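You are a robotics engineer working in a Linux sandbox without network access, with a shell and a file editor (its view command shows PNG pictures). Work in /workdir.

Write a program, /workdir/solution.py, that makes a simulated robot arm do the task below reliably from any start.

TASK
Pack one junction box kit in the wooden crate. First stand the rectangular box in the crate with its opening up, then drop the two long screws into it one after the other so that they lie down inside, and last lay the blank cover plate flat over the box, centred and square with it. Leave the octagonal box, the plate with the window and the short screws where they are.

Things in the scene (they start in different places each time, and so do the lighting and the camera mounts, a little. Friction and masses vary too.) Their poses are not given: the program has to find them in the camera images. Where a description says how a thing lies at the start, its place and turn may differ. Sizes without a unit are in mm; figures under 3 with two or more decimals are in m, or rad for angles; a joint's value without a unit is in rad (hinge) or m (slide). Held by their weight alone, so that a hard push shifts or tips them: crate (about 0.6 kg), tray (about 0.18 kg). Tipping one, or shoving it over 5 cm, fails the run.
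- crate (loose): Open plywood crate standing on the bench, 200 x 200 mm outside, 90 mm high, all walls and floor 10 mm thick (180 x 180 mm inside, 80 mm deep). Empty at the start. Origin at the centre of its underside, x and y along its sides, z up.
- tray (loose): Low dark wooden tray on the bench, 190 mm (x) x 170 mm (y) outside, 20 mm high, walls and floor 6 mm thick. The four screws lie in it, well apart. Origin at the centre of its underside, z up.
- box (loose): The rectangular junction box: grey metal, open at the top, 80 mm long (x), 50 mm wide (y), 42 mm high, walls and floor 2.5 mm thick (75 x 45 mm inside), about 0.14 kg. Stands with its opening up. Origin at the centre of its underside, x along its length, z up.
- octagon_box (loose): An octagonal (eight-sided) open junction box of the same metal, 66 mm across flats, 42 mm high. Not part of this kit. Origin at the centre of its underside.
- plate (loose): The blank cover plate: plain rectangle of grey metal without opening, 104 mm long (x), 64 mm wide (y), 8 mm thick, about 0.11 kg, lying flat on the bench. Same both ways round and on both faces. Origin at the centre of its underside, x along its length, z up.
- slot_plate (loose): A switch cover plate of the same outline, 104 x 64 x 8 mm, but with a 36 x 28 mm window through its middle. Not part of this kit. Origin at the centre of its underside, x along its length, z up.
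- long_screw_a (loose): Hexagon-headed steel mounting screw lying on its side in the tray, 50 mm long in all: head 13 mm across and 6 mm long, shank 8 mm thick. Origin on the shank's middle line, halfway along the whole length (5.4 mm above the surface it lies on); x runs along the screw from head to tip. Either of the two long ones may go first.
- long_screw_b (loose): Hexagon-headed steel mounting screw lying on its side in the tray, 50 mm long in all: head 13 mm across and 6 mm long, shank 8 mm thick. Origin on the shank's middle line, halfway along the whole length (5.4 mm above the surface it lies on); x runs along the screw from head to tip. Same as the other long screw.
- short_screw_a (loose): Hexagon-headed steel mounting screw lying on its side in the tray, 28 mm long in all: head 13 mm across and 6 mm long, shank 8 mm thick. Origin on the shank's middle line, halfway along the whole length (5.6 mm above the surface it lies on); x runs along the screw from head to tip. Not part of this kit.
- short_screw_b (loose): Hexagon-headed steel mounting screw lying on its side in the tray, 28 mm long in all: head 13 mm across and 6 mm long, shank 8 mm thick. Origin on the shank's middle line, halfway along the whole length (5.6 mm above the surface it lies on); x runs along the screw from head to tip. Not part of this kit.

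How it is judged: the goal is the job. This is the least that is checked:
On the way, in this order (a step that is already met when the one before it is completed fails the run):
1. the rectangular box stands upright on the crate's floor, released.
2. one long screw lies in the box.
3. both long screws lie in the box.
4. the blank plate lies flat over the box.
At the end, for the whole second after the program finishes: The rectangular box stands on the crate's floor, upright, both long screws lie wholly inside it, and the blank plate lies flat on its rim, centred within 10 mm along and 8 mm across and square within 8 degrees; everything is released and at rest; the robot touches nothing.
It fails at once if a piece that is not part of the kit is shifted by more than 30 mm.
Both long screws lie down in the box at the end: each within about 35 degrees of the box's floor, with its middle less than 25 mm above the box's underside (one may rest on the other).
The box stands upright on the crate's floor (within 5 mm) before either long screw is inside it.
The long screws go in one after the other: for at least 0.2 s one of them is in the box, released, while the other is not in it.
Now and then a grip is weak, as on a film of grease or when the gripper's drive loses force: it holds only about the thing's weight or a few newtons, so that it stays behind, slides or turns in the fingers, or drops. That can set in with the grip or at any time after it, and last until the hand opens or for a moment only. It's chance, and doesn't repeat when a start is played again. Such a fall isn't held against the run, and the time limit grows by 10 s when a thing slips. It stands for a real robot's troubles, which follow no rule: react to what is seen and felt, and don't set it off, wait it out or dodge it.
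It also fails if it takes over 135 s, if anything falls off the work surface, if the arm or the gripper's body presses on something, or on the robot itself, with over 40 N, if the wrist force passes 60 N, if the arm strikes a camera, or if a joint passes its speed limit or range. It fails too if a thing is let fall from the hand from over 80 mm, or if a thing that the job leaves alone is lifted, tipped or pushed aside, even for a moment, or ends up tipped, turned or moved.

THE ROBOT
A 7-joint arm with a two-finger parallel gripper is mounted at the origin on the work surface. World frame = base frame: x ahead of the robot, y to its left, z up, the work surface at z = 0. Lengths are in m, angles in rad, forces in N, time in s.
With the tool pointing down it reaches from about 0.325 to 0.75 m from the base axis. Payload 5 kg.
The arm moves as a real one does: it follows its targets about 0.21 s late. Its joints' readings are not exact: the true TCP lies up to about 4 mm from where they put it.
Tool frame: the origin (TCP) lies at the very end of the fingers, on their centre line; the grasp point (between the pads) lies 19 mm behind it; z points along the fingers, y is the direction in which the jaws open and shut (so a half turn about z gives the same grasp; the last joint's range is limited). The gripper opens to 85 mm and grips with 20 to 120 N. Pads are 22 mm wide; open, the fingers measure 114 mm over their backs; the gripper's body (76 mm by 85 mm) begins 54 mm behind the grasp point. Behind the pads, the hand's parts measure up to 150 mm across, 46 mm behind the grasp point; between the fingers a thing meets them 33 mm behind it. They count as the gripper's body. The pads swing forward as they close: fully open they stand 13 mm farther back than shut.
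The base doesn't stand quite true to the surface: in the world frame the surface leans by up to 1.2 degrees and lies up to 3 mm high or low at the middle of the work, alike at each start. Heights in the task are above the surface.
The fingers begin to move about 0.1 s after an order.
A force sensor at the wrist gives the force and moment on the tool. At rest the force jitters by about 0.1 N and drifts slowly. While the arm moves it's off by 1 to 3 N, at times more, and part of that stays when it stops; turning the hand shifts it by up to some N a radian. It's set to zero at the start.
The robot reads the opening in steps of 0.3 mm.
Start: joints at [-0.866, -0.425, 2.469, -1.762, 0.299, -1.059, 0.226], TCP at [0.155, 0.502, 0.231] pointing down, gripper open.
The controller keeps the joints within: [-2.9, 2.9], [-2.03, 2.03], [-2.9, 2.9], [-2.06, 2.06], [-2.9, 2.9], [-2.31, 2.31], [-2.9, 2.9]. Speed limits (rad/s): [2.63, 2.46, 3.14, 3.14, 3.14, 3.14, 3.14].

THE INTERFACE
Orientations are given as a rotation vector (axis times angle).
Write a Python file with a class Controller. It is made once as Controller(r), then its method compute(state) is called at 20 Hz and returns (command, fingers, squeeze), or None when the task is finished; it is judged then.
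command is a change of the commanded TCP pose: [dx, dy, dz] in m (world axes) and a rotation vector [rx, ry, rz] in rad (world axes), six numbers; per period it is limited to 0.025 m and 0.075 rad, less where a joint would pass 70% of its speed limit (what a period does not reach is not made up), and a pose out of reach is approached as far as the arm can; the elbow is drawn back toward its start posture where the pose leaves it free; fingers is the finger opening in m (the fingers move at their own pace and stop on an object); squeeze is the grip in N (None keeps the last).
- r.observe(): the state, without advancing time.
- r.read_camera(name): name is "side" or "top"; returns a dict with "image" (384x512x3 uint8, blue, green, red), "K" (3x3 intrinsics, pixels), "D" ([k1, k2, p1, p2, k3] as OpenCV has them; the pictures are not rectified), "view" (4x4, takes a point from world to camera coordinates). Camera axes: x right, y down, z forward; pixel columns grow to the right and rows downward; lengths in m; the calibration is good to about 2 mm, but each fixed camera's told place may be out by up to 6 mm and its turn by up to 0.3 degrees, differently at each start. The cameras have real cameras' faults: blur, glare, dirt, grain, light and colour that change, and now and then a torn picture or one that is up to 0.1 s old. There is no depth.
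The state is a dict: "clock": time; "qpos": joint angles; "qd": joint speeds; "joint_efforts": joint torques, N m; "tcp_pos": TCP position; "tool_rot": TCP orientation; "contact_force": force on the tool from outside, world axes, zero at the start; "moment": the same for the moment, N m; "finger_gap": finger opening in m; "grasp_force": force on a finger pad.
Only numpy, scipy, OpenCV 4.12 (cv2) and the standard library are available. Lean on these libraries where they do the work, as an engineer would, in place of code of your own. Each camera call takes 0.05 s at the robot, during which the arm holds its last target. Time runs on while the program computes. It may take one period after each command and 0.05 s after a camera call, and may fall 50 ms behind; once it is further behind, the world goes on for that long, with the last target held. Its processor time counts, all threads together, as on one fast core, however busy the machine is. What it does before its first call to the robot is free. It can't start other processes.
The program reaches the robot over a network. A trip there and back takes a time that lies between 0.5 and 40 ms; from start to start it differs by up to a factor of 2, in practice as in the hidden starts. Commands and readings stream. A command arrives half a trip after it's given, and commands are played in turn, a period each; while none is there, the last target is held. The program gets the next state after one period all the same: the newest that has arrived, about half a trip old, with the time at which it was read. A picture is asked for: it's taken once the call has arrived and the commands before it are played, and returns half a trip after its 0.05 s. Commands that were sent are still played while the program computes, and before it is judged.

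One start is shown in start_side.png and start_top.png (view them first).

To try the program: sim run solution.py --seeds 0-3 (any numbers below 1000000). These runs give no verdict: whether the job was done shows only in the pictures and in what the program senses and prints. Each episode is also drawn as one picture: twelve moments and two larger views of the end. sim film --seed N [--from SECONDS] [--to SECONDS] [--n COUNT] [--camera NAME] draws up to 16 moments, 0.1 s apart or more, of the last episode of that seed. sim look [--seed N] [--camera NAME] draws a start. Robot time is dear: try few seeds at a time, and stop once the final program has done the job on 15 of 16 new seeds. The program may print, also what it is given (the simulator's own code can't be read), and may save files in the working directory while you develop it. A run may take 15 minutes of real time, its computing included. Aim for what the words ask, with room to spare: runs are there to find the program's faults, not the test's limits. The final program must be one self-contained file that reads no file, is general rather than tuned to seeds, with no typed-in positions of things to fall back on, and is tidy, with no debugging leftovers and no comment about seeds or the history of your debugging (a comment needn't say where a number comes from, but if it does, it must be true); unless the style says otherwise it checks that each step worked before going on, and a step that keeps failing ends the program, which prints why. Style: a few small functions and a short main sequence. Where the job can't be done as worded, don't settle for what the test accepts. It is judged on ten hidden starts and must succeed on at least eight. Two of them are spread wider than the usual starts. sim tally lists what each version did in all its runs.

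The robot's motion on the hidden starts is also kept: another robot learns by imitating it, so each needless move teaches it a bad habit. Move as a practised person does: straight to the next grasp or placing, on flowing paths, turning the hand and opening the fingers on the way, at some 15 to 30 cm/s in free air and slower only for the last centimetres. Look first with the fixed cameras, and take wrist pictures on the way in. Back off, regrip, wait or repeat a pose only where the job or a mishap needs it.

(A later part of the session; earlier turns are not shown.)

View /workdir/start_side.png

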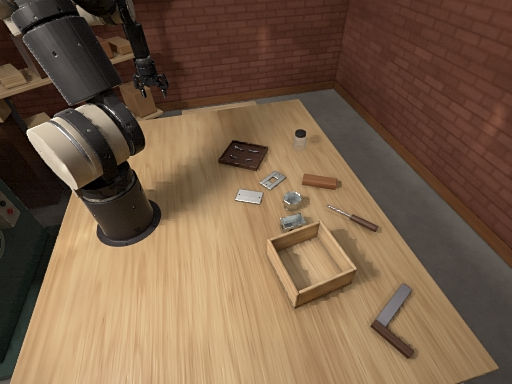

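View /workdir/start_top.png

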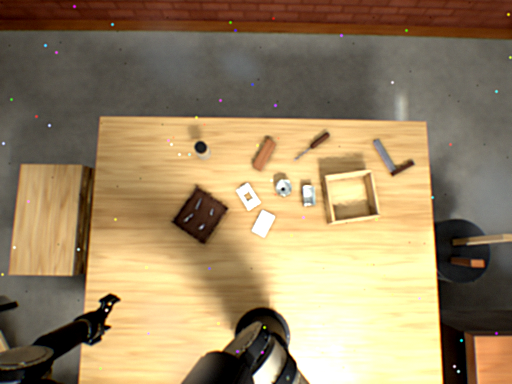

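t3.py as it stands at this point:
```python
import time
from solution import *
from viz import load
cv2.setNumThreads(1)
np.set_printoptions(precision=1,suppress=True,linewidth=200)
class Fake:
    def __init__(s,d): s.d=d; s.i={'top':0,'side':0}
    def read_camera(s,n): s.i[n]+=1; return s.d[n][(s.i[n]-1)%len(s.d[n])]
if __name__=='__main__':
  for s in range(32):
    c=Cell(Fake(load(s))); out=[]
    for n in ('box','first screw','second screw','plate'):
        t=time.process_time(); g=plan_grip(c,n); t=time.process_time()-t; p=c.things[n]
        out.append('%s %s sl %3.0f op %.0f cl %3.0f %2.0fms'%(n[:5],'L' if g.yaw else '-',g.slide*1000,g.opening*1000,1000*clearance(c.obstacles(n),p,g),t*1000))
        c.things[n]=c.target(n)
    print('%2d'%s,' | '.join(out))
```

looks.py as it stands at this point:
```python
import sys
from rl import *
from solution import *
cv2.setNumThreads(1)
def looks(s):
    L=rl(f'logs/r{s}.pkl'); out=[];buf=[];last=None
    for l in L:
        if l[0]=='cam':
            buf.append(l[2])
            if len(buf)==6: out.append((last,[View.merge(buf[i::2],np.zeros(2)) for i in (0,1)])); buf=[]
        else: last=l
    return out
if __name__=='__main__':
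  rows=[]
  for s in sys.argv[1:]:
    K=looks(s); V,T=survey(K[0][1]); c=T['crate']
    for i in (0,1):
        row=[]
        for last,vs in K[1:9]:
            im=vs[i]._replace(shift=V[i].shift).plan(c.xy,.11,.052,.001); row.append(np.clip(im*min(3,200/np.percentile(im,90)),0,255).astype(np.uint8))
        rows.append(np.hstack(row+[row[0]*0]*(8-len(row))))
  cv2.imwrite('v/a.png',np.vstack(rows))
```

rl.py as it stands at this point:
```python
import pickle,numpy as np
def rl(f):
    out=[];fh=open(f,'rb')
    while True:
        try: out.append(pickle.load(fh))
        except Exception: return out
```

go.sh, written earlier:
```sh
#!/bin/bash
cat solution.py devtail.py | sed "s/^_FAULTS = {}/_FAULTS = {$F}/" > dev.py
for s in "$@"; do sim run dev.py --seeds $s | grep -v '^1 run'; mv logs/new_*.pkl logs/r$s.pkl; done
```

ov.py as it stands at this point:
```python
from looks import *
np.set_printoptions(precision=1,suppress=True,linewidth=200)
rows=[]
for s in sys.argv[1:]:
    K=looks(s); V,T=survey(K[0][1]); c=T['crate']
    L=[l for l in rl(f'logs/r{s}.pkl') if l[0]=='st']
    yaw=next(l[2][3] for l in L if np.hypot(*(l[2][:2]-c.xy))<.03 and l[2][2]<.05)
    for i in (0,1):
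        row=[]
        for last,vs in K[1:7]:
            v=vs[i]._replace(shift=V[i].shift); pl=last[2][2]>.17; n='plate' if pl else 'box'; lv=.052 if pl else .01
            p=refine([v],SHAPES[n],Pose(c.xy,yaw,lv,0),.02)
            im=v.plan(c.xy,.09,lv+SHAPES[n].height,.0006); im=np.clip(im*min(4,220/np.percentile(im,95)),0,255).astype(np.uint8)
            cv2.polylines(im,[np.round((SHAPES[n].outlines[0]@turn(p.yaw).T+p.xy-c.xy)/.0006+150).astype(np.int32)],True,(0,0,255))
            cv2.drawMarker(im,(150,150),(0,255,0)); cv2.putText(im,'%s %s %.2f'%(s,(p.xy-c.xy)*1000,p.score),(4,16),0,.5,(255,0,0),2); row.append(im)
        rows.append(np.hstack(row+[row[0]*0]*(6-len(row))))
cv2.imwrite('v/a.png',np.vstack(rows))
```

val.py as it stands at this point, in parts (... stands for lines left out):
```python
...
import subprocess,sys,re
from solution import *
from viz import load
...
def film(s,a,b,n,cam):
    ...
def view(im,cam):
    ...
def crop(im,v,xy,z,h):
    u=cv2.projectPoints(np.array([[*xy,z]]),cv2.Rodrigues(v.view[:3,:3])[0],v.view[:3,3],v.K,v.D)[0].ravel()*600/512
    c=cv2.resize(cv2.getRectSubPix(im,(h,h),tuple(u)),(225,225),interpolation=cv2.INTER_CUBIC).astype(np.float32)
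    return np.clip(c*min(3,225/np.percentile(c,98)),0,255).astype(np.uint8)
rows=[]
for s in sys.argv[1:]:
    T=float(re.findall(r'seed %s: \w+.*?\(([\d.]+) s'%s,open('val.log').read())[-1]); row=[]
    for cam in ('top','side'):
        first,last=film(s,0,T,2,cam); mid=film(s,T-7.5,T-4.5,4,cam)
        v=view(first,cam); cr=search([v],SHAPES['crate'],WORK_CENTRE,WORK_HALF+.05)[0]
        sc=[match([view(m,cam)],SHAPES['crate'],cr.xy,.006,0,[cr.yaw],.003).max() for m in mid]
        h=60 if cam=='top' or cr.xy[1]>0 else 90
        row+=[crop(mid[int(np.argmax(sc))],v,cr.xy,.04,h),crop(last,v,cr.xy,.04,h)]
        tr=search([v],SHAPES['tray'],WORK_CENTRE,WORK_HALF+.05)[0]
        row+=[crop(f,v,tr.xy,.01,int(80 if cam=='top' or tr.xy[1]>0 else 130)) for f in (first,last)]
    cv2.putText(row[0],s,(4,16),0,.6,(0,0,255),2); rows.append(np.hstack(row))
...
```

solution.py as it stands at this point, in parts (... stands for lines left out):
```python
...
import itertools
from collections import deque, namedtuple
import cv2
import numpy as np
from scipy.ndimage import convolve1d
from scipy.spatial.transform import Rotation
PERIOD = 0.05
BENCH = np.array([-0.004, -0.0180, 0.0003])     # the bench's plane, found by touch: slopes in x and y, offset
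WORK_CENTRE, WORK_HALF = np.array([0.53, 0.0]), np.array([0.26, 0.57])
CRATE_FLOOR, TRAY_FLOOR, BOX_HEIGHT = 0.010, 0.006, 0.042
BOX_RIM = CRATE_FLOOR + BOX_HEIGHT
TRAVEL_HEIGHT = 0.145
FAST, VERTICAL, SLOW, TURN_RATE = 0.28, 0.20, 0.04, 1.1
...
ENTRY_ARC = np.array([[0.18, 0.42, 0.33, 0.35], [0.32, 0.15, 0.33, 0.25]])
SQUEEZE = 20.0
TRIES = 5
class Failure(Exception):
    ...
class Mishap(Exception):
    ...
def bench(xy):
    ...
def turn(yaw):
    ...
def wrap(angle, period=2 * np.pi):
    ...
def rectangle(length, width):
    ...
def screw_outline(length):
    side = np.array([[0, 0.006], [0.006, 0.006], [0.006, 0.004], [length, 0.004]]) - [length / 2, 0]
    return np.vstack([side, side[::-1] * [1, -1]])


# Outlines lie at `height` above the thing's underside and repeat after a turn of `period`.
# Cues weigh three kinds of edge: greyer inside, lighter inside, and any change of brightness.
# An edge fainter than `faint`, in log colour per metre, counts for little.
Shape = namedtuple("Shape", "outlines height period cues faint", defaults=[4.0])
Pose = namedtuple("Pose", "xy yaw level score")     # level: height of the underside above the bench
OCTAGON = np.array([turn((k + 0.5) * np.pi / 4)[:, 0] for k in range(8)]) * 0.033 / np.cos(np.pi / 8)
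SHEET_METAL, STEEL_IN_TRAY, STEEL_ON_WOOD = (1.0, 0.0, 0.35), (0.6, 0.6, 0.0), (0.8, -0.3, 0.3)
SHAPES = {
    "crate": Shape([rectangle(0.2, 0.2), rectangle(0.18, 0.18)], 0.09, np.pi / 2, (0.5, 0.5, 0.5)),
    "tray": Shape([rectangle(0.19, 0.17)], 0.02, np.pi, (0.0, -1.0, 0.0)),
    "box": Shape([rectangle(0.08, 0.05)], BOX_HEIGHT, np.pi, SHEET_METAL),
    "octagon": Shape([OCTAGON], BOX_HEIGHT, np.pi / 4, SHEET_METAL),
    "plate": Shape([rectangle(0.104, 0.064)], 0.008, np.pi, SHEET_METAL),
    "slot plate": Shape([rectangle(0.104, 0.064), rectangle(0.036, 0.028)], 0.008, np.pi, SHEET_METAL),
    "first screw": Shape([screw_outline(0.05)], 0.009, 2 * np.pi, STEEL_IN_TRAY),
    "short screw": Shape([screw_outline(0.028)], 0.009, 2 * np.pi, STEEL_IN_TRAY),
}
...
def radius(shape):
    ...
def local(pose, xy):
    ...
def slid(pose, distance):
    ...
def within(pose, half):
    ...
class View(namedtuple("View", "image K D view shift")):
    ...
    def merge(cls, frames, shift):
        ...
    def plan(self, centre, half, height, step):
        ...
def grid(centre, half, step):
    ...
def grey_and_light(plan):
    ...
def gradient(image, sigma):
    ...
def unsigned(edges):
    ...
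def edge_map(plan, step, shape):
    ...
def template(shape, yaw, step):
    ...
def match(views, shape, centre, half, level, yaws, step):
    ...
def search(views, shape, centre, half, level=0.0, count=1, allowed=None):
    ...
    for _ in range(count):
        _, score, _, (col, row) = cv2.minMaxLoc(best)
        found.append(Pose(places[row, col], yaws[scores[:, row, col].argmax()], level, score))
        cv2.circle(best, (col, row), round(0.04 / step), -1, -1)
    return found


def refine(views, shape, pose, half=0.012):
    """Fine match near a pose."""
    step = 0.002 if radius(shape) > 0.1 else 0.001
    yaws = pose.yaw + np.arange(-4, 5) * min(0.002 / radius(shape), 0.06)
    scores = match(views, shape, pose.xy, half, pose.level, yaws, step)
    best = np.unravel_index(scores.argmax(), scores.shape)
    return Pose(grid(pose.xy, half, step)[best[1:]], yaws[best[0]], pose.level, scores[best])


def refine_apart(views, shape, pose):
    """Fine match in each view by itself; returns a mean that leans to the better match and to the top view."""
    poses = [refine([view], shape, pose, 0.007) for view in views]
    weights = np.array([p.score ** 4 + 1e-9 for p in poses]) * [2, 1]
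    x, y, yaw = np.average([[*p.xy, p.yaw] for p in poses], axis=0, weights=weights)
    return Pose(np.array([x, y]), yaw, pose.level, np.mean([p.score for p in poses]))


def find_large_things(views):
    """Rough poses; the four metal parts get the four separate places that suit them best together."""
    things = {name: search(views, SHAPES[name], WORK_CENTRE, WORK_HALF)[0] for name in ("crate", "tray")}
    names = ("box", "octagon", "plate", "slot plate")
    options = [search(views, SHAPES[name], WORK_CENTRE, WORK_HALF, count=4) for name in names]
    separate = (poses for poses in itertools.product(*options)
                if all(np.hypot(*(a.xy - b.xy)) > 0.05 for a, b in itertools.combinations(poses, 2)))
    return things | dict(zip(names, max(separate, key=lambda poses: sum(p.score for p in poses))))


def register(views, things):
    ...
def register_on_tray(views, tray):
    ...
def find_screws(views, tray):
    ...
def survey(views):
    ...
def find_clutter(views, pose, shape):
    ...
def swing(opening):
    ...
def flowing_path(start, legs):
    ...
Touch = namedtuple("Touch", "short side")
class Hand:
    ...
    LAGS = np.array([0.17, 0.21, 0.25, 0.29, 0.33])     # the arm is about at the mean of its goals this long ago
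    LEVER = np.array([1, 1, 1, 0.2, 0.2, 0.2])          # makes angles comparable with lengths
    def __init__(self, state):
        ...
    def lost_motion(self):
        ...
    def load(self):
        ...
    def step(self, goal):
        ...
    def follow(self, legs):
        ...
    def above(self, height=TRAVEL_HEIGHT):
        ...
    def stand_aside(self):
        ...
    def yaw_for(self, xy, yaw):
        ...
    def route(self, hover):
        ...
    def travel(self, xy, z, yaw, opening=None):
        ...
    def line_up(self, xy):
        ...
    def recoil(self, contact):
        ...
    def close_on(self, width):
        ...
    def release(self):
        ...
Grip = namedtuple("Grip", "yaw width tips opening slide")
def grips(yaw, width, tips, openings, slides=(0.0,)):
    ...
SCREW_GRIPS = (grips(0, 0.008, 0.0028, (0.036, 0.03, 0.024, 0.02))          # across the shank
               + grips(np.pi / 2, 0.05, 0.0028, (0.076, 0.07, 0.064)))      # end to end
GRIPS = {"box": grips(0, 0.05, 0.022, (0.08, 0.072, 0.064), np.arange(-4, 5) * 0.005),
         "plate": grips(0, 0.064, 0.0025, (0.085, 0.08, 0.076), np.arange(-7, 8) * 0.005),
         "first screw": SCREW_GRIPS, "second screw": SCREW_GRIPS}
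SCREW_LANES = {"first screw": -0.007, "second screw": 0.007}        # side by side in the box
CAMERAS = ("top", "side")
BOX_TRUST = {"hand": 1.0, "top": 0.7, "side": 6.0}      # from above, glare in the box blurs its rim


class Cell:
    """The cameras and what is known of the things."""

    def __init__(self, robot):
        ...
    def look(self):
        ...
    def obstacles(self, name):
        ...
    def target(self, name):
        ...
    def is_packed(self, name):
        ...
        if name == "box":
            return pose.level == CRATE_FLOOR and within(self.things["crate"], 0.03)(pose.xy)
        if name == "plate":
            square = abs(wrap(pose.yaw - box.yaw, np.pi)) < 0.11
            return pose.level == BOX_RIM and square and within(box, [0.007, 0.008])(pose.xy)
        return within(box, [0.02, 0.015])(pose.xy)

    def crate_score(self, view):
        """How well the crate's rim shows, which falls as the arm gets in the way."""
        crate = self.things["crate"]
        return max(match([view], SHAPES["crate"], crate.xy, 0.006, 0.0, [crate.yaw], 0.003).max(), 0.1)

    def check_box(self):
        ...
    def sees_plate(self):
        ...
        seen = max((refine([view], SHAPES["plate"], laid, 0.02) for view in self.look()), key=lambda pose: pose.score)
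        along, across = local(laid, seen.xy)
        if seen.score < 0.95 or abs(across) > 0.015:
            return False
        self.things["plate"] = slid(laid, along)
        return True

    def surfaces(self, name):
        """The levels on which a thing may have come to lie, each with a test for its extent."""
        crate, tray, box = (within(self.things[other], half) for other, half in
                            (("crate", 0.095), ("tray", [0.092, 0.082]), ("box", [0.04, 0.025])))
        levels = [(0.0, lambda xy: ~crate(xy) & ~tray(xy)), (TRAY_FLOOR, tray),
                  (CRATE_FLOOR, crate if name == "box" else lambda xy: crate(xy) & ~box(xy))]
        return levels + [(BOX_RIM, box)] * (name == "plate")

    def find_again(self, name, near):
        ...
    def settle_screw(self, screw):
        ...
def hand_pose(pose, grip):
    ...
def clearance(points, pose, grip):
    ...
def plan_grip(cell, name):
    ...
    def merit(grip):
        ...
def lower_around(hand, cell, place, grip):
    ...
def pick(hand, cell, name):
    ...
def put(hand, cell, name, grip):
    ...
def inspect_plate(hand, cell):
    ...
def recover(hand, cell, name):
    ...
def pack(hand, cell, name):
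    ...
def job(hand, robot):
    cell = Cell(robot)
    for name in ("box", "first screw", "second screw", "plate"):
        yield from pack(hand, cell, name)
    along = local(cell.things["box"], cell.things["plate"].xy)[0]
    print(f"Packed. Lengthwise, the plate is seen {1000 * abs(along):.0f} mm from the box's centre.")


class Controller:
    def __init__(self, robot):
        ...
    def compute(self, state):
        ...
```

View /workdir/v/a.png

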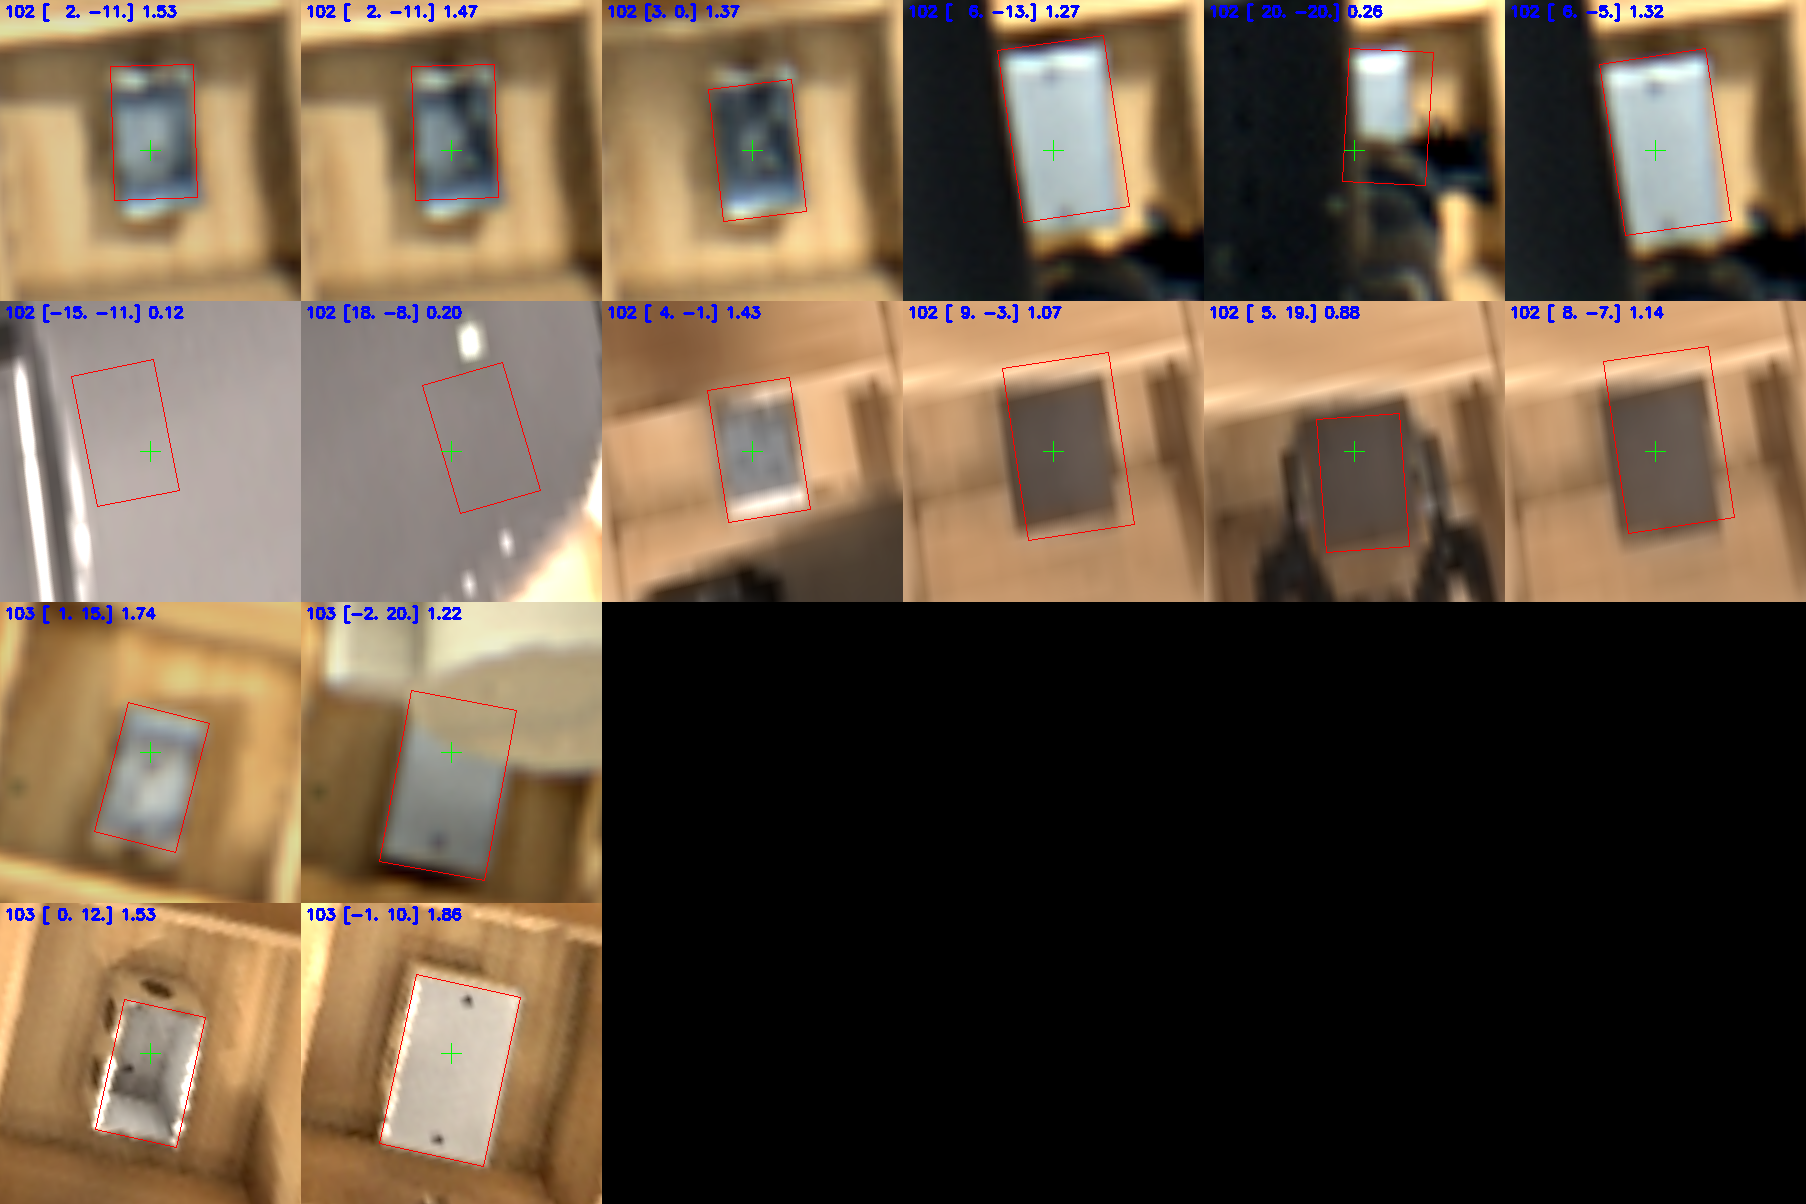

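```bash
cd /workdir && python - <<'E'
s=open('solution.py').read()
def rep(a,b):
    global s
    assert s.count(a)==1,(a,s.count(a))
    s=s.replace(a,b)
rep('''def refine(views, shape, pose, half=0.012):''','''def refine(views, shape, pose, half, turns=4):''')
rep('np.arange(-4, 5) * min(','np.arange(-turns, turns + 1) * min(')
rep('''def refine_apart(''','''def centre_on(views, shape, pose, half):
    """Fine match of a rectangle at a known turn. Its size is left free, since glare and blur change it."""
    outline = shape.outlines[0]
    sizes = [shape._replace(outlines=[outline + np.sign(outline) * more]) for more in np.arange(-2, 4) * 0.0015]
    return max((refine(views, size, pose, half, turns=0) for size in sizes), key=lambda fit: fit.score)


def refine_apart(''')
open('solution.py','w').write(s)
E
cat > t8.py <<'E'
from t3 import *
from looks import looks,rl
R=[]
for s in range(32):
    c=Cell(Fake(load(s))); r=[]
    for f in (lambda v,n:refine([v],SHAPES[n],c.things[n],.016),lambda v,n:centre_on([v],SHAPES[n],c.things[n],.016)):
        g={}
        for n in ('box','plate','slot plate'):
            a,b=(f(v,n) for v in c.first_views); g[n]=(b.xy-a.xy)*1000 if min(a.score,b.score)>.8 else np.full(2,np.nan)
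        r+=[*g['box']-g['plate'],*g['slot plate']-g['plate']]
    r+=[*(centre_on(c.first_views,SHAPES[n],c.things[n],.01).xy-c.things[n].xy for n in ('box','plate'))]
    R.append(np.hstack([*r[:8],r[8]*1000,r[9]*1000]))
R=np.array(R); print(np.nanmean(R,0),np.nanstd(R,0),sep='\n')
for s in (0,1,2,4,5,17,102,103):
    K=looks(s); V,T=survey(K[0][1]); c=T['crate']
    L=[l for l in rl(f'logs/r{s}.pkl') if l[0]=='st']
    yaw=next(l[2][3] for l in L if np.hypot(*(l[2][:2]-c.xy))<.03 and l[2][2]<.05); print(s,c.xy*1000,'%.2f'%yaw)
    for last,vs in K[1:]:
        pl=last[2][2]>.12; n='plate' if pl else 'box'; e=Pose(c.xy,yaw,.052 if pl else .01,0); out=[]
        for v,w in zip(vs,V):
            v=v._replace(shift=w.shift); a=refine([v],SHAPES[n],e,.018); t=time.process_time(); b=centre_on([v],SHAPES[n],e,.018); t=time.process_time()-t
            cs=[match([x],SHAPES['crate'],c.xy,.006,0,[c.yaw],.003).max() for x in (v,w)]
            out.append('%5.1f %5.1f %.2f -> %5.1f %5.1f %.2f clear %.2f'%(*local(e,a.xy)*1000,a.score,*local(e,b.xy)*1000,b.score,cs[0]/cs[1]))
        print('   %5s'%n,' | '.join(out),'%.0fms'%(t*1000))
E
python t8.py
```

```text
[ 0.8  1.5 -0.5  0.5  1.   1.4 -0.5  0.5  0.   0.3  0.2  0.1]
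[3.9 3.7 2.  1.9 3.1 3.2 1.2 1.5 0.7 1.2 0.5 0.8]
0 [432. 427.] 1.28
     box   8.3  -6.9 0.75 ->  11.3  -2.9 0.88 clear 0.96 |  -8.0  16.4 1.14 ->  -8.0  16.4 1.06 clear 0.73 33ms
     box   2.7  -5.5 1.64 ->   2.4  -4.5 1.74 clear 1.01 |   5.3  -3.6 1.45 ->   4.0  -3.0 1.42 clear 0.64 32ms
     box   2.8  -2.3 1.47 ->   2.1  -3.5 1.46 clear 1.01 |   6.3  -0.2 0.72 ->   7.3   0.1 0.75 clear 0.47 32ms
     box   6.5  -4.3 1.50 ->   6.5  -4.3 1.45 clear 1.00 | -13.0 -19.5 0.62 ->  10.9 -15.5 0.57 clear 0.28 32ms
   plate   4.2  -7.1 1.17 ->   4.2  -7.1 1.17 clear 0.37 |  -1.0  -0.3 1.95 ->  -1.9  -0.6 1.96 clear 0.90 43ms
1 [ 528. -388.] 0.28
     box   8.8   8.9 0.39 ->   9.5 -21.4 0.64 clear 0.88 |  -6.3 -14.8 0.51 ->  -5.5 -12.0 0.53 clear 0.92 33ms
     box  -0.3   6.3 1.42 ->   0.1  -3.2 1.43 clear 1.03 |   0.7  -1.2 1.57 ->  -0.5  -1.9 1.69 clear 1.13 31ms
     box   0.3   8.2 1.32 ->   0.8  -4.4 1.63 clear 1.04 |  -1.0   0.3 1.56 ->  -0.3  -1.0 1.68 clear 1.13 32ms
     box  17.2   5.5 0.82 ->   1.1   3.8 0.60 clear 0.35 |   0.4  -2.2 1.50 ->   3.4   1.1 1.61 clear 0.91 33ms
   plate   0.9   7.0 1.42 ->   1.4   4.8 1.60 clear 0.59 |   0.3   1.0 2.02 ->   1.0  -0.3 2.02 clear 0.81 43ms
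2 [498. 431.] 1.34
     box  -2.3  -7.7 1.46 ->  -0.3  -7.3 1.50 clear 1.01 | -13.5   9.1 0.24 -> -19.1   6.8 0.18 clear 0.18 33ms
     box  -2.3  -7.7 1.38 ->   2.8  -7.6 1.45 clear 1.00 |   7.9  -7.4 1.35 ->   6.5  -5.7 1.34 clear 0.74 33ms
     box  -2.3  -7.7 1.33 ->   2.8  -7.6 1.34 clear 0.99 |   8.9  -7.1 1.37 ->   5.5  -5.9 1.40 clear 0.53 31ms
   plate   3.7 -11.4 0.84 ->  -3.0  -8.9 0.90 clear 0.42 |   2.4  -5.6 1.73 ->   0.4  -6.1 1.92 clear 0.92 40ms
4 [542. 225.] -0.25
     box   3.7 -10.4 0.50 ->   7.7  14.3 0.50 clear 1.01 | -14.0 -18.0 0.91 ->  12.9 -14.3 0.98 clear 0.31 32ms
     box  -1.4  -2.4 1.67 ->  -1.4  -2.4 1.67 clear 1.12 |  -9.2  12.1 0.44 -> -10.0  10.9 0.58 clear 0.22 31ms
     box  -1.4  -2.4 1.62 ->  -1.4  -2.4 1.62 clear 1.13 |  -5.3 -19.9 0.33 ->  -4.3 -19.7 0.31 clear 0.12 33ms
     box   1.0   0.2 1.66 ->   1.5  -1.7 1.59 clear 0.83 |  10.2  12.9 1.24 ->   8.5  11.4 1.30 clear 0.31 31ms
   plate   0.7   5.3 0.61 ->  -2.2   0.5 0.67 clear 0.38 |   0.0  -4.1 1.13 ->   0.7  -2.9 1.13 clear 0.58 39ms
5 [ 452. -279.] 1.44
     box  -5.3   9.4 0.56 ->  -9.5  10.9 0.48 clear 0.13 |  16.3  -9.0 0.59 -> -14.5  -4.9 0.71 clear 0.97 33ms
     box   0.1  -1.0 1.59 ->   2.2  -1.7 1.62 clear 0.92 |   1.4  -2.8 1.95 ->   1.4  -2.8 1.95 clear 0.88 31ms
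     box  -2.2   1.7 1.49 ->  -4.4   2.5 1.55 clear 0.98 |   1.4  -2.8 1.97 ->   0.4  -3.0 2.01 clear 0.92 31ms
     box   6.2  -1.2 1.41 ->   3.1  -0.6 1.50 clear 0.64 |   1.4  -2.8 1.78 ->   0.4  -3.0 1.81 clear 0.90 32ms
   plate  11.1  -7.6 0.60 ->  11.9 -13.6 0.43 clear 0.34 |  -2.7  -2.4 1.99 ->  -2.8  -1.4 2.28 clear 0.90 42ms
17 [532. 368.] -0.07
     box   1.1  -0.9 1.47 ->   0.9   1.1 1.55 clear 0.98 |  -1.6   7.9 1.35 ->   0.7   4.1 1.59 clear 0.88 29ms
     box   1.0   0.1 1.52 ->   1.9   1.1 1.59 clear 1.00 |  12.0  13.9 0.33 ->  13.8   3.0 0.38 clear 0.48 31ms
     box   2.0   0.1 1.40 ->   2.9   1.2 1.44 clear 0.92 |   1.5   7.1 1.34 ->  -0.3   4.0 1.62 clear 1.00 31ms
   plate   2.3  -3.8 0.75 ->   6.4  -5.5 0.97 clear 0.34 |  -2.4   4.8 1.71 ->  -2.4   4.8 1.80 clear 0.93 41ms
102 [475. 410.] 1.46
     box -10.7  -3.3 1.53 ->   1.3  -2.9 1.66 clear 1.03 | -12.7  13.6 0.12 ->  15.8  20.0 0.17 clear 0.04 34ms
     box -10.7  -3.3 1.47 ->   1.2  -1.9 1.67 clear 1.02 |  -5.9 -18.8 0.20 ->  18.2  -0.9 0.18 clear 0.26 33ms
     box   0.3  -3.0 1.37 ->   1.3  -2.9 1.70 clear 1.04 |  -0.5  -4.1 1.43 ->  -0.5  -4.1 1.51 clear 0.35 32ms
   plate -12.2  -7.5 1.27 -> -15.4  -5.8 1.35 clear 0.34 |  -1.9  -9.3 1.07 ->  -0.8 -10.2 1.08 clear 1.10 43ms
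     box -16.0 -18.0 0.20 -> -16.5  -4.9 0.39 clear 0.35 |  18.5  -2.9 0.87 ->   0.3  -3.0 0.93 clear 0.84 33ms
   plate  -4.3  -6.5 1.32 ->  -6.4  -5.8 1.37 clear 0.37 |  -6.0  -8.8 1.14 ->  -7.6  -3.9 1.18 clear 1.10 44ms
103 [ 524. -367.] -1.35
     box -14.4   4.2 1.74 -> -14.4   4.2 1.73 clear 1.02 | -11.7   2.6 1.53 ->  -8.8   1.9 1.94 clear 1.04 32ms
   plate -17.8   2.9 1.09 -> -17.8   2.9 1.19 clear 0.25 | -10.0   1.2 1.86 ->  -8.8   1.9 2.19 clear 0.80 41ms
```

```bash
cd /workdir && python - <<'E'
s=open('solution.py').read()
def rep(a,b):
    global s
    assert s.count(a)==1,(a,s.count(a))
    s=s.replace(a,b)
def between(a,b,new):
    global s
    i=s.index(a); j=s.index(b,i); s=s[:i]+new+s[j:]
between('    def crate_score','    def surfaces','''    def sightings(self, name, expected):
        """Per camera: a thing's pose in the crate, and how clear the view is, going by how the crate's rim shows."""
        crate = self.things["crate"]
        for pair in zip(self.look(), self.first_views):
            rim, first = (match([view], SHAPES["crate"], crate.xy, 0.006, 0.0, [crate.yaw], 0.003).max() for view in pair)
            yield centre_on(pair[:1], SHAPES[name], expected, 0.02), min(rim / max(first, 0.1), 1.0)

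    def check_box(self):
        """See that the box stands in the crate, and where along its length, which the grip leaves open."""
        placed, missing = self.box_poses.setdefault("hand", self.things["box"]), 0
        for camera, (seen, clear) in zip(CAMERAS, self.sightings("box", placed)):
            missing += clear > 0.85 and seen.score < 0.7
            if seen.score > (1.2 if clear > 0.5 else 1.45) and abs(local(placed, seen.xy)[1]) < 0.012:
                self.box_poses[camera] = max(seen, self.box_poses.get(camera, seen), key=lambda pose: pose.score)
        if missing == len(CAMERAS) and len(self.box_poses) == 1:
            raise Failure("the box is not seen standing in the crate")
        along = [local(placed, pose.xy)[0] for pose in self.box_poses.values()]
        self.things["box"] = slid(placed, np.average(along, weights=[BOX_TRUST[key] for key in self.box_poses]))

    def sees_plate(self):
        """Whether the plate is seen where it was laid. A sharp sighting also tells where along its length."""
        laid = self.things["plate"]
        seen, _ = max(self.sightings("plate", laid), key=lambda sighting: sighting[0].score * sighting[1])
        along, across = local(laid, seen.xy)
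        if seen.score > 1.4 and abs(across) < 0.012:
            self.things["plate"] = slid(laid, along)
            return True
        return seen.score > 0.95 and abs(along) < 0.009 and abs(across) < 0.014

''')
rep('"top": 0.7, "side": 6.0','"top": 1.5, "side": 6.0')
rep('''    along = local(cell.things["box"], cell.things["plate"].xy)[0]
    print(f"Packed. Lengthwise, the plate is seen {1000 * abs(along):.0f} mm from the box's centre.")
''','''    along = local(cell.things["box"], cell.things["plate"].xy)[0]
    print(f"Packed. Lengthwise, the plate is reckoned {1000 * abs(along):.0f} mm from the box's centre.")
''')
rep('''        for pair in zip(self.look(), self.first_views):
            rim, first = (match([view], SHAPES["crate"], crate.xy, 0.006, 0.0, [crate.yaw], 0.003).max() for view in pair)
            yield centre_on(pair[:1], SHAPES[name], expected, 0.02), min(rim / max(first, 0.1), 1.0)
''','''        for view, first in zip(self.look(), self.first_views):
            rims = [match([v], SHAPES["crate"], crate.xy, 0.006, 0.0, [crate.yaw], 0.003).max() for v in (view, first)]
            yield centre_on([view], SHAPES[name], expected, 0.02), min(rims[0] / max(rims[1], 0.1), 1.0)
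''')
open('solution.py','w').write(s)
v=open('val.py').read()
v=v.replace("cr=search([v],SHAPES['crate'],WORK_CENTRE,WORK_HALF+.05)[0]","tr=search([v],SHAPES['tray'],WORK_CENTRE,WORK_HALF+.05)[0]; cr=search([v],SHAPES['crate'],WORK_CENTRE,WORK_HALF+.05,allowed=lambda xy:xy[...,1]*np.sign(tr.xy[1])<-.1)[0]").replace("        tr=search([v],SHAPES['tray'],WORK_CENTRE,WORK_HALF+.05)[0]\n","")
open('val.py','w').write(v)
E
awk 'length>120{print FILENAME": "FNR": "length}' solution.py
sim run solution.py --seeds 200-203 | tee -a val.log | grep -v drawn; python val.py 200 201 202 203; sim tally | tail -1
```

View /workdir/v/a.png

```text
seed 200: ran (39.42 s, 1.18 s of it while the program computed)
  peaks (forces smoothed over 0.04 s; joint_speed as a share of its limit): {'wrist_N': 29.03, 'joint_speed': 0.49}
  printed:
    Packed. Lengthwise, the plate is reckoned 0 mm from the box's centre.
seed 201: ran (41.12 s, 1.23 s of it while the program computed)
  peaks (forces smoothed over 0.04 s; joint_speed as a share of its limit): {'wrist_N': 24.41, 'joint_speed': 0.43}
  printed:
    Packed. Lengthwise, the plate is reckoned 0 mm from the box's centre.
seed 202: ran (40.61 s, 1.28 s of it while the program computed)
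  peaks (forces smoothed over 0.04 s; joint_speed as a share of its limit): {'wrist_N': 25.86, 'joint_speed': 0.4}
  printed:
    Packed. Lengthwise, the plate is reckoned 1 mm from the box's centre.
seed 203: ran (39.73 s, 1.07 s of it while the program computed)
  peaks (forces smoothed over 0.04 s; joint_speed as a share of its limit): {'wrist_N': 26.64, 'joint_speed': 0.6}
  printed:
    Packed. Lengthwise, the plate is reckoned 5 mm from the box's centre.
4 run
version 20, solution.py as it stands: 4 runs, on seeds 200-203; peak wrist force 29 N, highest fall 32 mm, largest shift of a thing to be left alone 0 mm
```

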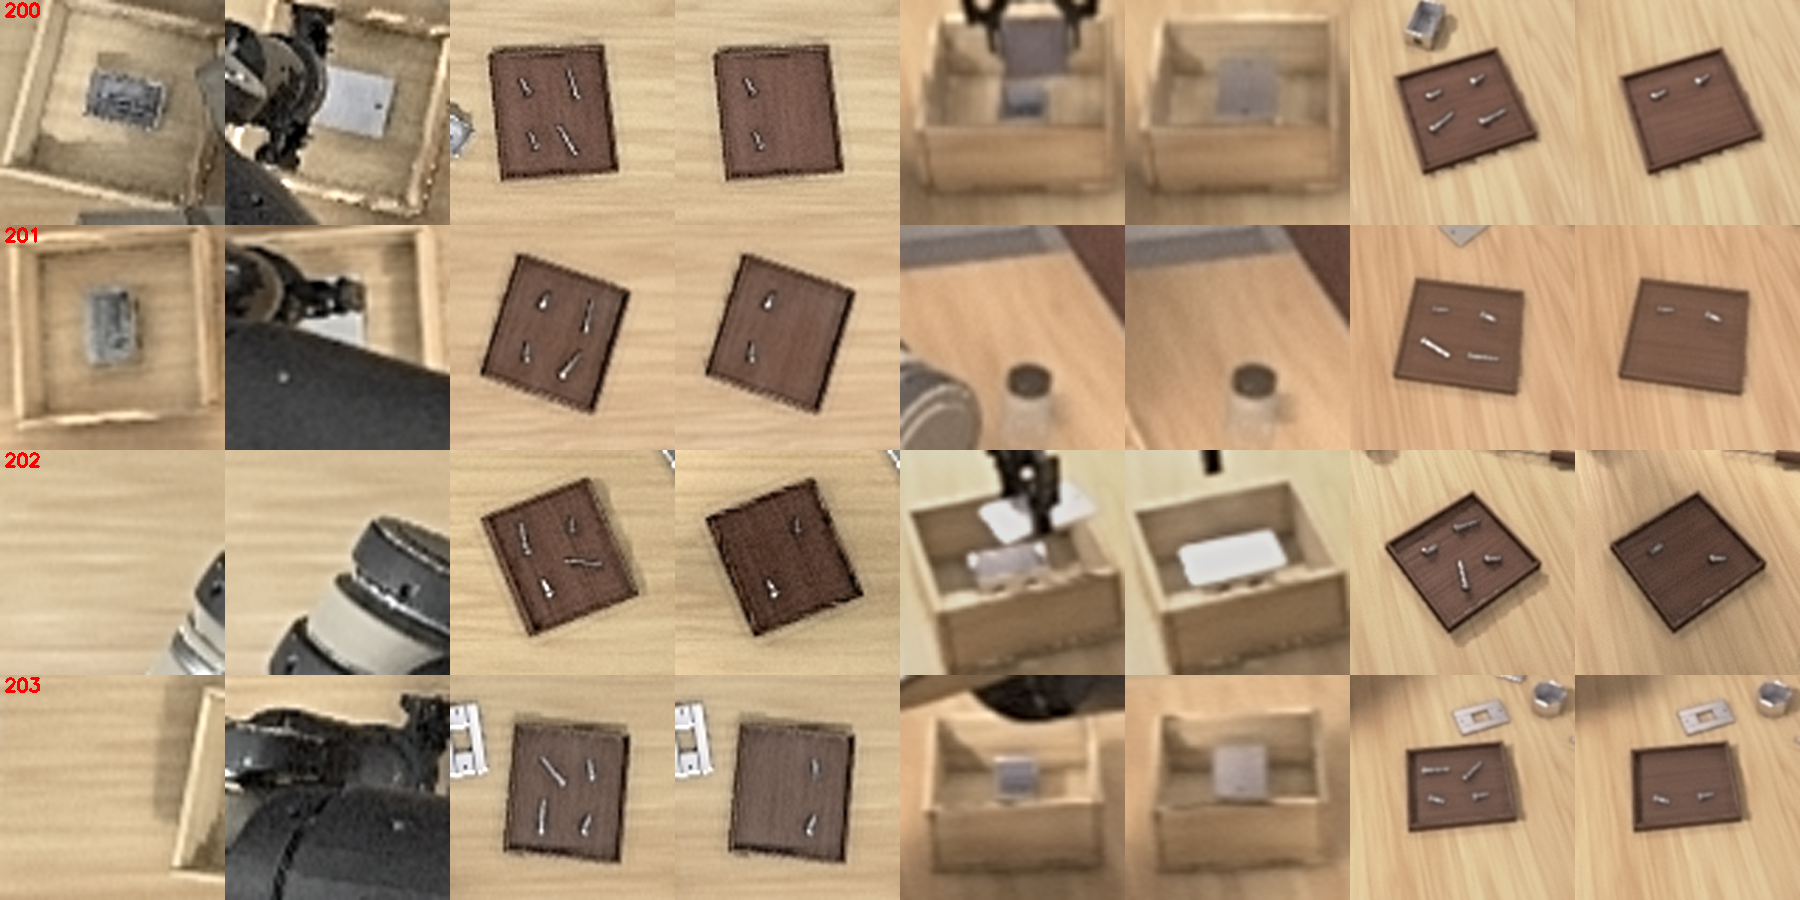

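```bash
cd /workdir && cp devtail.py devtail0.py && cat >> devtail.py <<'E'
_ci=Cell.__init__
def _ci2(s,r):
    _ci(s,r); p=s.things['first screw']; d=turn(p.yaw)[:,1]*0.013
    for n in ('first screw','second screw','short screw','other short screw','tray'): s.things[n]=s.things[n]._replace(xy=s.things[n].xy+d)
    print('injected',d)
Cell.__init__=_ci2
_cc=Controller.compute
def _cc2(s,st):
    if s.n==0: st=dict(st,grasp_force=min(st['grasp_force'],.8))
    return _cc(s,st)
Controller.compute=_cc2
_la=lower_around
def lower_around(h,c,p,g):
    yield from _la(h,c,p,g); print('  offset',c.offsets[p.level],g.opening,h.state['clock'])
E
F="5:0.0" ./go.sh 5; cp devtail0.py devtail.py; sim tally | tail -2;  python - <<'E'
from rl import *
np.set_printoptions(precision=1,suppress=True)
L=[l for l in rl('logs/r5.pkl') if l[0]=='st']
for l in L:
    if l[1]['contact_force'][2]>2.5 and l[3] and 0<l[3][1]<.04: print(l[1]['clock'],l[1]['tcp_pos']*1000,l[1]['contact_force'],l[1]['moment']*1000,l[3][1])
E
```

```text
seed 5: ran (13.32 s, 1.23 s of it while the program computed)
  peaks (forces smoothed over 0.04 s; joint_speed as a share of its limit): {'wrist_N': 14.24, 'joint_speed': 0.38}
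  printed:
    injected [0.00246027 0.01276507]
      offset [0. 0.] 0.08 7.0083
    The box: the grip is weak, gripping again.
    The box: the grip is weak, gripping again.
    The box: the grip is weak, gripping again.
    The box: the grip is weak, gripping again.
    The box: the grip is weak, gripping again.
    Stopped: the grip on the box stays weak.
seed 5 drawn, picture: /workdir/pics/film_63_5.png
version 20, solution.py as it stands: 4 runs, on seeds 200-203; peak wrist force 29 N, highest fall 32 mm, largest shift of a thing to be left alone 0 mm
version 21, dev.py: 1 runs, on seeds 5; peak wrist force 14 N, highest fall 0 mm, largest shift of a thing to be left alone 0 mm
```

```bash
cd /workdir && cat >> devtail.py <<'E'
_ci=Cell.__init__
def _ci2(s,r):
    _ci(s,r); p=s.things['first screw']; d=turn(p.yaw)[:,1]*0.013
    for n in ('first screw','second screw','short screw','other short screw','tray'): s.things[n]=s.things[n]._replace(xy=s.things[n].xy+d)
    print('injected',d)
Cell.__init__=_ci2
_cc=Controller.compute
def _cc2(s,st):
    if st['clock']<8: st=dict(st,grasp_force=min(st['grasp_force'],.8))
    return _cc(s,st)
Controller.compute=_cc2
_la=lower_around
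def lower_around(h,c,p,g):
    yield from _la(h,c,p,g); print('  offset',c.offsets[p.level],g.opening,h.state['clock'])
E
F="4:0.0" ./go.sh 5; cp devtail0.py devtail.py; sim tally | tail -1;  python - <<'E'
from rl import *
np.set_printoptions(precision=1,suppress=True)
L=[l for l in rl('logs/r5.pkl') if l[0]=='st']
for l in L:
    if l[1]['contact_force'][2]>2.5 and l[3] and 0<l[3][1]<.04: print(l[1]['clock'],l[1]['tcp_pos']*1000,l[1]['contact_force'],l[1]['moment']*1000,l[3][1])
E
```

```text
seed 5: ran (47.47 s, 1.97 s of it while the program computed)
  peaks (forces smoothed over 0.04 s; joint_speed as a share of its limit): {'wrist_N': 26.35, 'joint_speed': 0.45}
  printed:
    injected [0.00246027 0.01276507]
      offset [0. 0.] 0.08 6.8917
    The box: the grip is weak, gripping again.
      offset [0. 0.] 0.036 15.7917
      box along 1.4 {'top': 2.2, 'side': 1.4};  offset [0. 0.] 0.036 24.9833
      offset [0. 0.] 0.085 33.1333
    The plate: it slipped from the fingers.
      found plate near [0.515 0.061] Pose(xy=array([0.51460083, 0.06198686]), yaw=np.float64(1.8654141349563211), level=0.0, score=np.float32(1.6689185)) first 1.93
    The plate is not in its place yet.
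      offset [0. 0.] 0.085 40.4167
      plate True [-1.9 -0. ]
    Packed. Lengthwise, the plate is reckoned 2 mm from the box's centre.
seed 5 drawn, picture: /workdir/pics/film_64_5.png
version 22, dev.py: 1 runs, on seeds 5; peak wrist force 26 N, highest fall 26 mm, largest shift of a thing to be left alone 0 mm
24.6833 [398.6 309.    6. ] [ 0.6 -1.1  4.5] [-215.6  144.1  -50.6] 0.036
```

```bash
cd /workdir && cat >> devtail.py <<'E'
_ci=Cell.__init__
def _ci2(s,r):
    _ci(s,r); p=s.things['first screw']; d=turn(p.yaw)[:,1]*0.018
    for n in ('first screw','second screw','short screw','other short screw','tray'): s.things[n]=s.things[n]._replace(xy=s.things[n].xy+d)
    print('injected',d)
Cell.__init__=_ci2
_cc=Controller.compute
def _cc2(s,st):
    return _cc(s,st) if s.n<3 else None
Controller.compute=_cc2
_la=lower_around
def lower_around(h,c,p,g):
    yield from _la(h,c,p,g); print('  offset',c.offsets[p.level],g.opening,h.state['clock'])
E
F="" ./go.sh 5; cp devtail0.py devtail.py; sim tally | tail -1;  python - <<'E'
from rl import *
np.set_printoptions(precision=1,suppress=True)
L=[l for l in rl('logs/r5.pkl') if l[0]=='st']
for l in L:
    if l[1]['contact_force'][2]>2.5 and l[3] and 0<l[3][1]<.04: print(l[1]['clock'],l[1]['tcp_pos']*1000,l[1]['contact_force'],l[1]['moment']*1000,l[3][1])
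E
```

```text
seed 5: ran (25.62 s, 1.7 s of it while the program computed)
  peaks (forces smoothed over 0.04 s; joint_speed as a share of its limit): {'wrist_N': 49.01, 'joint_speed': 0.43}
  printed:
    injected [0.00340652 0.01767472]
      offset [0. 0.] 0.08 6.925
    The box: it slipped from the fingers.
      found box near [ 0.658 -0.168] Pose(xy=array([ 0.65730552, -0.16938533]), yaw=np.float64(1.080485008140861), level=0.0, score=np.float32(1.3479972)) first 1.50
    The box is not in its place yet.
      offset [0. 0.] 0.08 14.4667
    A finger came down on something.
      offset [-0.00113551 -0.00589157] 0.036 23.7167
      box along 2.1 {'top': 2.2, 'side': 2.4};
seed 5 drawn, picture: /workdir/pics/film_65_5.png
version 23, dev.py: 1 runs, on seeds 5; peak wrist force 49 N, highest fall 0 mm, largest shift of a thing to be left alone 2 mm
22.0667 [480.6 318.4   6.2] [-5.  -2.2 29.4] [-857.1 1315.9 -145.4] 0.036
22.1167 [481.1 318.7   5.6] [-7.4 -2.4 52.3] [-1407.4  1907.   -187.9] 0.036
22.1667 [481.8 319.4   5.6] [-5.  -3.7 49.2] [-1552.2  1429.8  -146.7] 0.036
22.2167 [481.8 319.9   6.2] [ 3.9 -1.3 21.7] [-597.8 -402.6   16.9] 0.036
```

```bash
cd /workdir && python - <<'E'
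v=open('val.py').read()
i=v.index("    for cam in ('top','side'):"); j=v.index("    cv2.putText(row[0]")
v=v[:i]+'''    F={cam:film(s,0,T,2,cam) for cam in ('top','side')}; mids={cam:film(s,T-7.5,T-4.8,4,cam) for cam in F}
    def best(cam):
        v=view(F[cam][0],cam); tr=search([v],SHAPES['tray'],WORK_CENTRE,WORK_HALF+.05)[0]
        sh=SHAPES['crate']; ok=lambda xy:(xy[...,1]*np.sign(tr.xy[1])<-.15)&(np.abs(xy[...,1])<.52)&(np.abs(xy[...,0]-.5)<.17)
        return v,tr,max((search([view(f,cam)],sh._replace(outlines=[o*k for o in sh.outlines]),WORK_CENTRE,WORK_HALF,allowed=ok)[0] for k in (.93,1,1.07) for f in F[cam]),key=lambda p:p.score)
    for cam in F:
        (first,last),mid=F[cam],mids[cam]; v,tr,cr=best(cam)
        sc=[match([view(m,cam)],SHAPES['crate'],cr.xy,.01,0,[cr.yaw],.003).max() for m in mid]
        h=60 if cam=='top' or cr.xy[1]>0 else 90
        row+=[crop(mid[int(np.argmax(sc))],v,cr.xy,.04,h),crop(last,v,cr.xy,.04,h)]
        row+=[crop(f,v,tr.xy,.01,int(80 if cam=='top' or tr.xy[1]>0 else 130)) for f in (first,last)]
'''+v[j:]
open('val.py','w').write(v)
E
sim run solution.py --seeds 204-209 | tee -a val.log | grep -v drawn; python val.py 204 205 206 207 208 209; sim tally | tail -1
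```

View /workdir/v/a.png

```text
seed 204: ran (41.11 s, 1.12 s of it while the program computed)
  peaks (forces smoothed over 0.04 s; joint_speed as a share of its limit): {'wrist_N': 16.89, 'joint_speed': 0.42}
  printed:
    Packed. Lengthwise, the plate is reckoned 1 mm from the box's centre.
seed 205: ran (49.16 s, 1.78 s of it while the program computed)
  peaks (forces smoothed over 0.04 s; joint_speed as a share of its limit): {'wrist_N': 29.69, 'joint_speed': 0.4}
  printed:
    The box: it slipped from the fingers.
    The box is not in its place yet.
    The plate: the grip is weak, gripping again.
    Packed. Lengthwise, the plate is reckoned 0 mm from the box's centre.
seed 206: ran (38.03 s, 1.04 s of it while the program computed)
  peaks (forces smoothed over 0.04 s; joint_speed as a share of its limit): {'wrist_N': 25.45, 'joint_speed': 0.38}
  printed:
    Packed. Lengthwise, the plate is reckoned 4 mm from the box's centre.
seed 207: ran (41.32 s, 1.17 s of it while the program computed)
  peaks (forces smoothed over 0.04 s; joint_speed as a share of its limit): {'wrist_N': 29.07, 'joint_speed': 0.47}
  printed:
    Packed. Lengthwise, the plate is reckoned 2 mm from the box's centre.
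seed 208: ran (41.22 s, 1.3 s of it while the program computed)
  peaks (forces smoothed over 0.04 s; joint_speed as a share of its limit): {'wrist_N': 28.6, 'joint_speed': 0.44}
  printed:
    Packed. Lengthwise, the plate is reckoned 7 mm from the box's centre.
seed 209: ran (55.31 s, 3.02 s of it while the program computed)
  peaks (forces smoothed over 0.04 s; joint_speed as a share of its limit): {'wrist_N': 24.98, 'joint_speed': 0.49}
  printed:
    The second screw: it slipped from the fingers.
    The second screw is not in its place yet.
    The plate: it slipped from the fingers.
    The plate is not in its place yet.
    Packed. Lengthwise, the plate is reckoned 2 mm from the box's centre.
6 run
version 23, dev.py: 1 runs, on seeds 5; peak wrist force 49 N, highest fall 0 mm, largest shift of a thing to be left alone 2 mm
```

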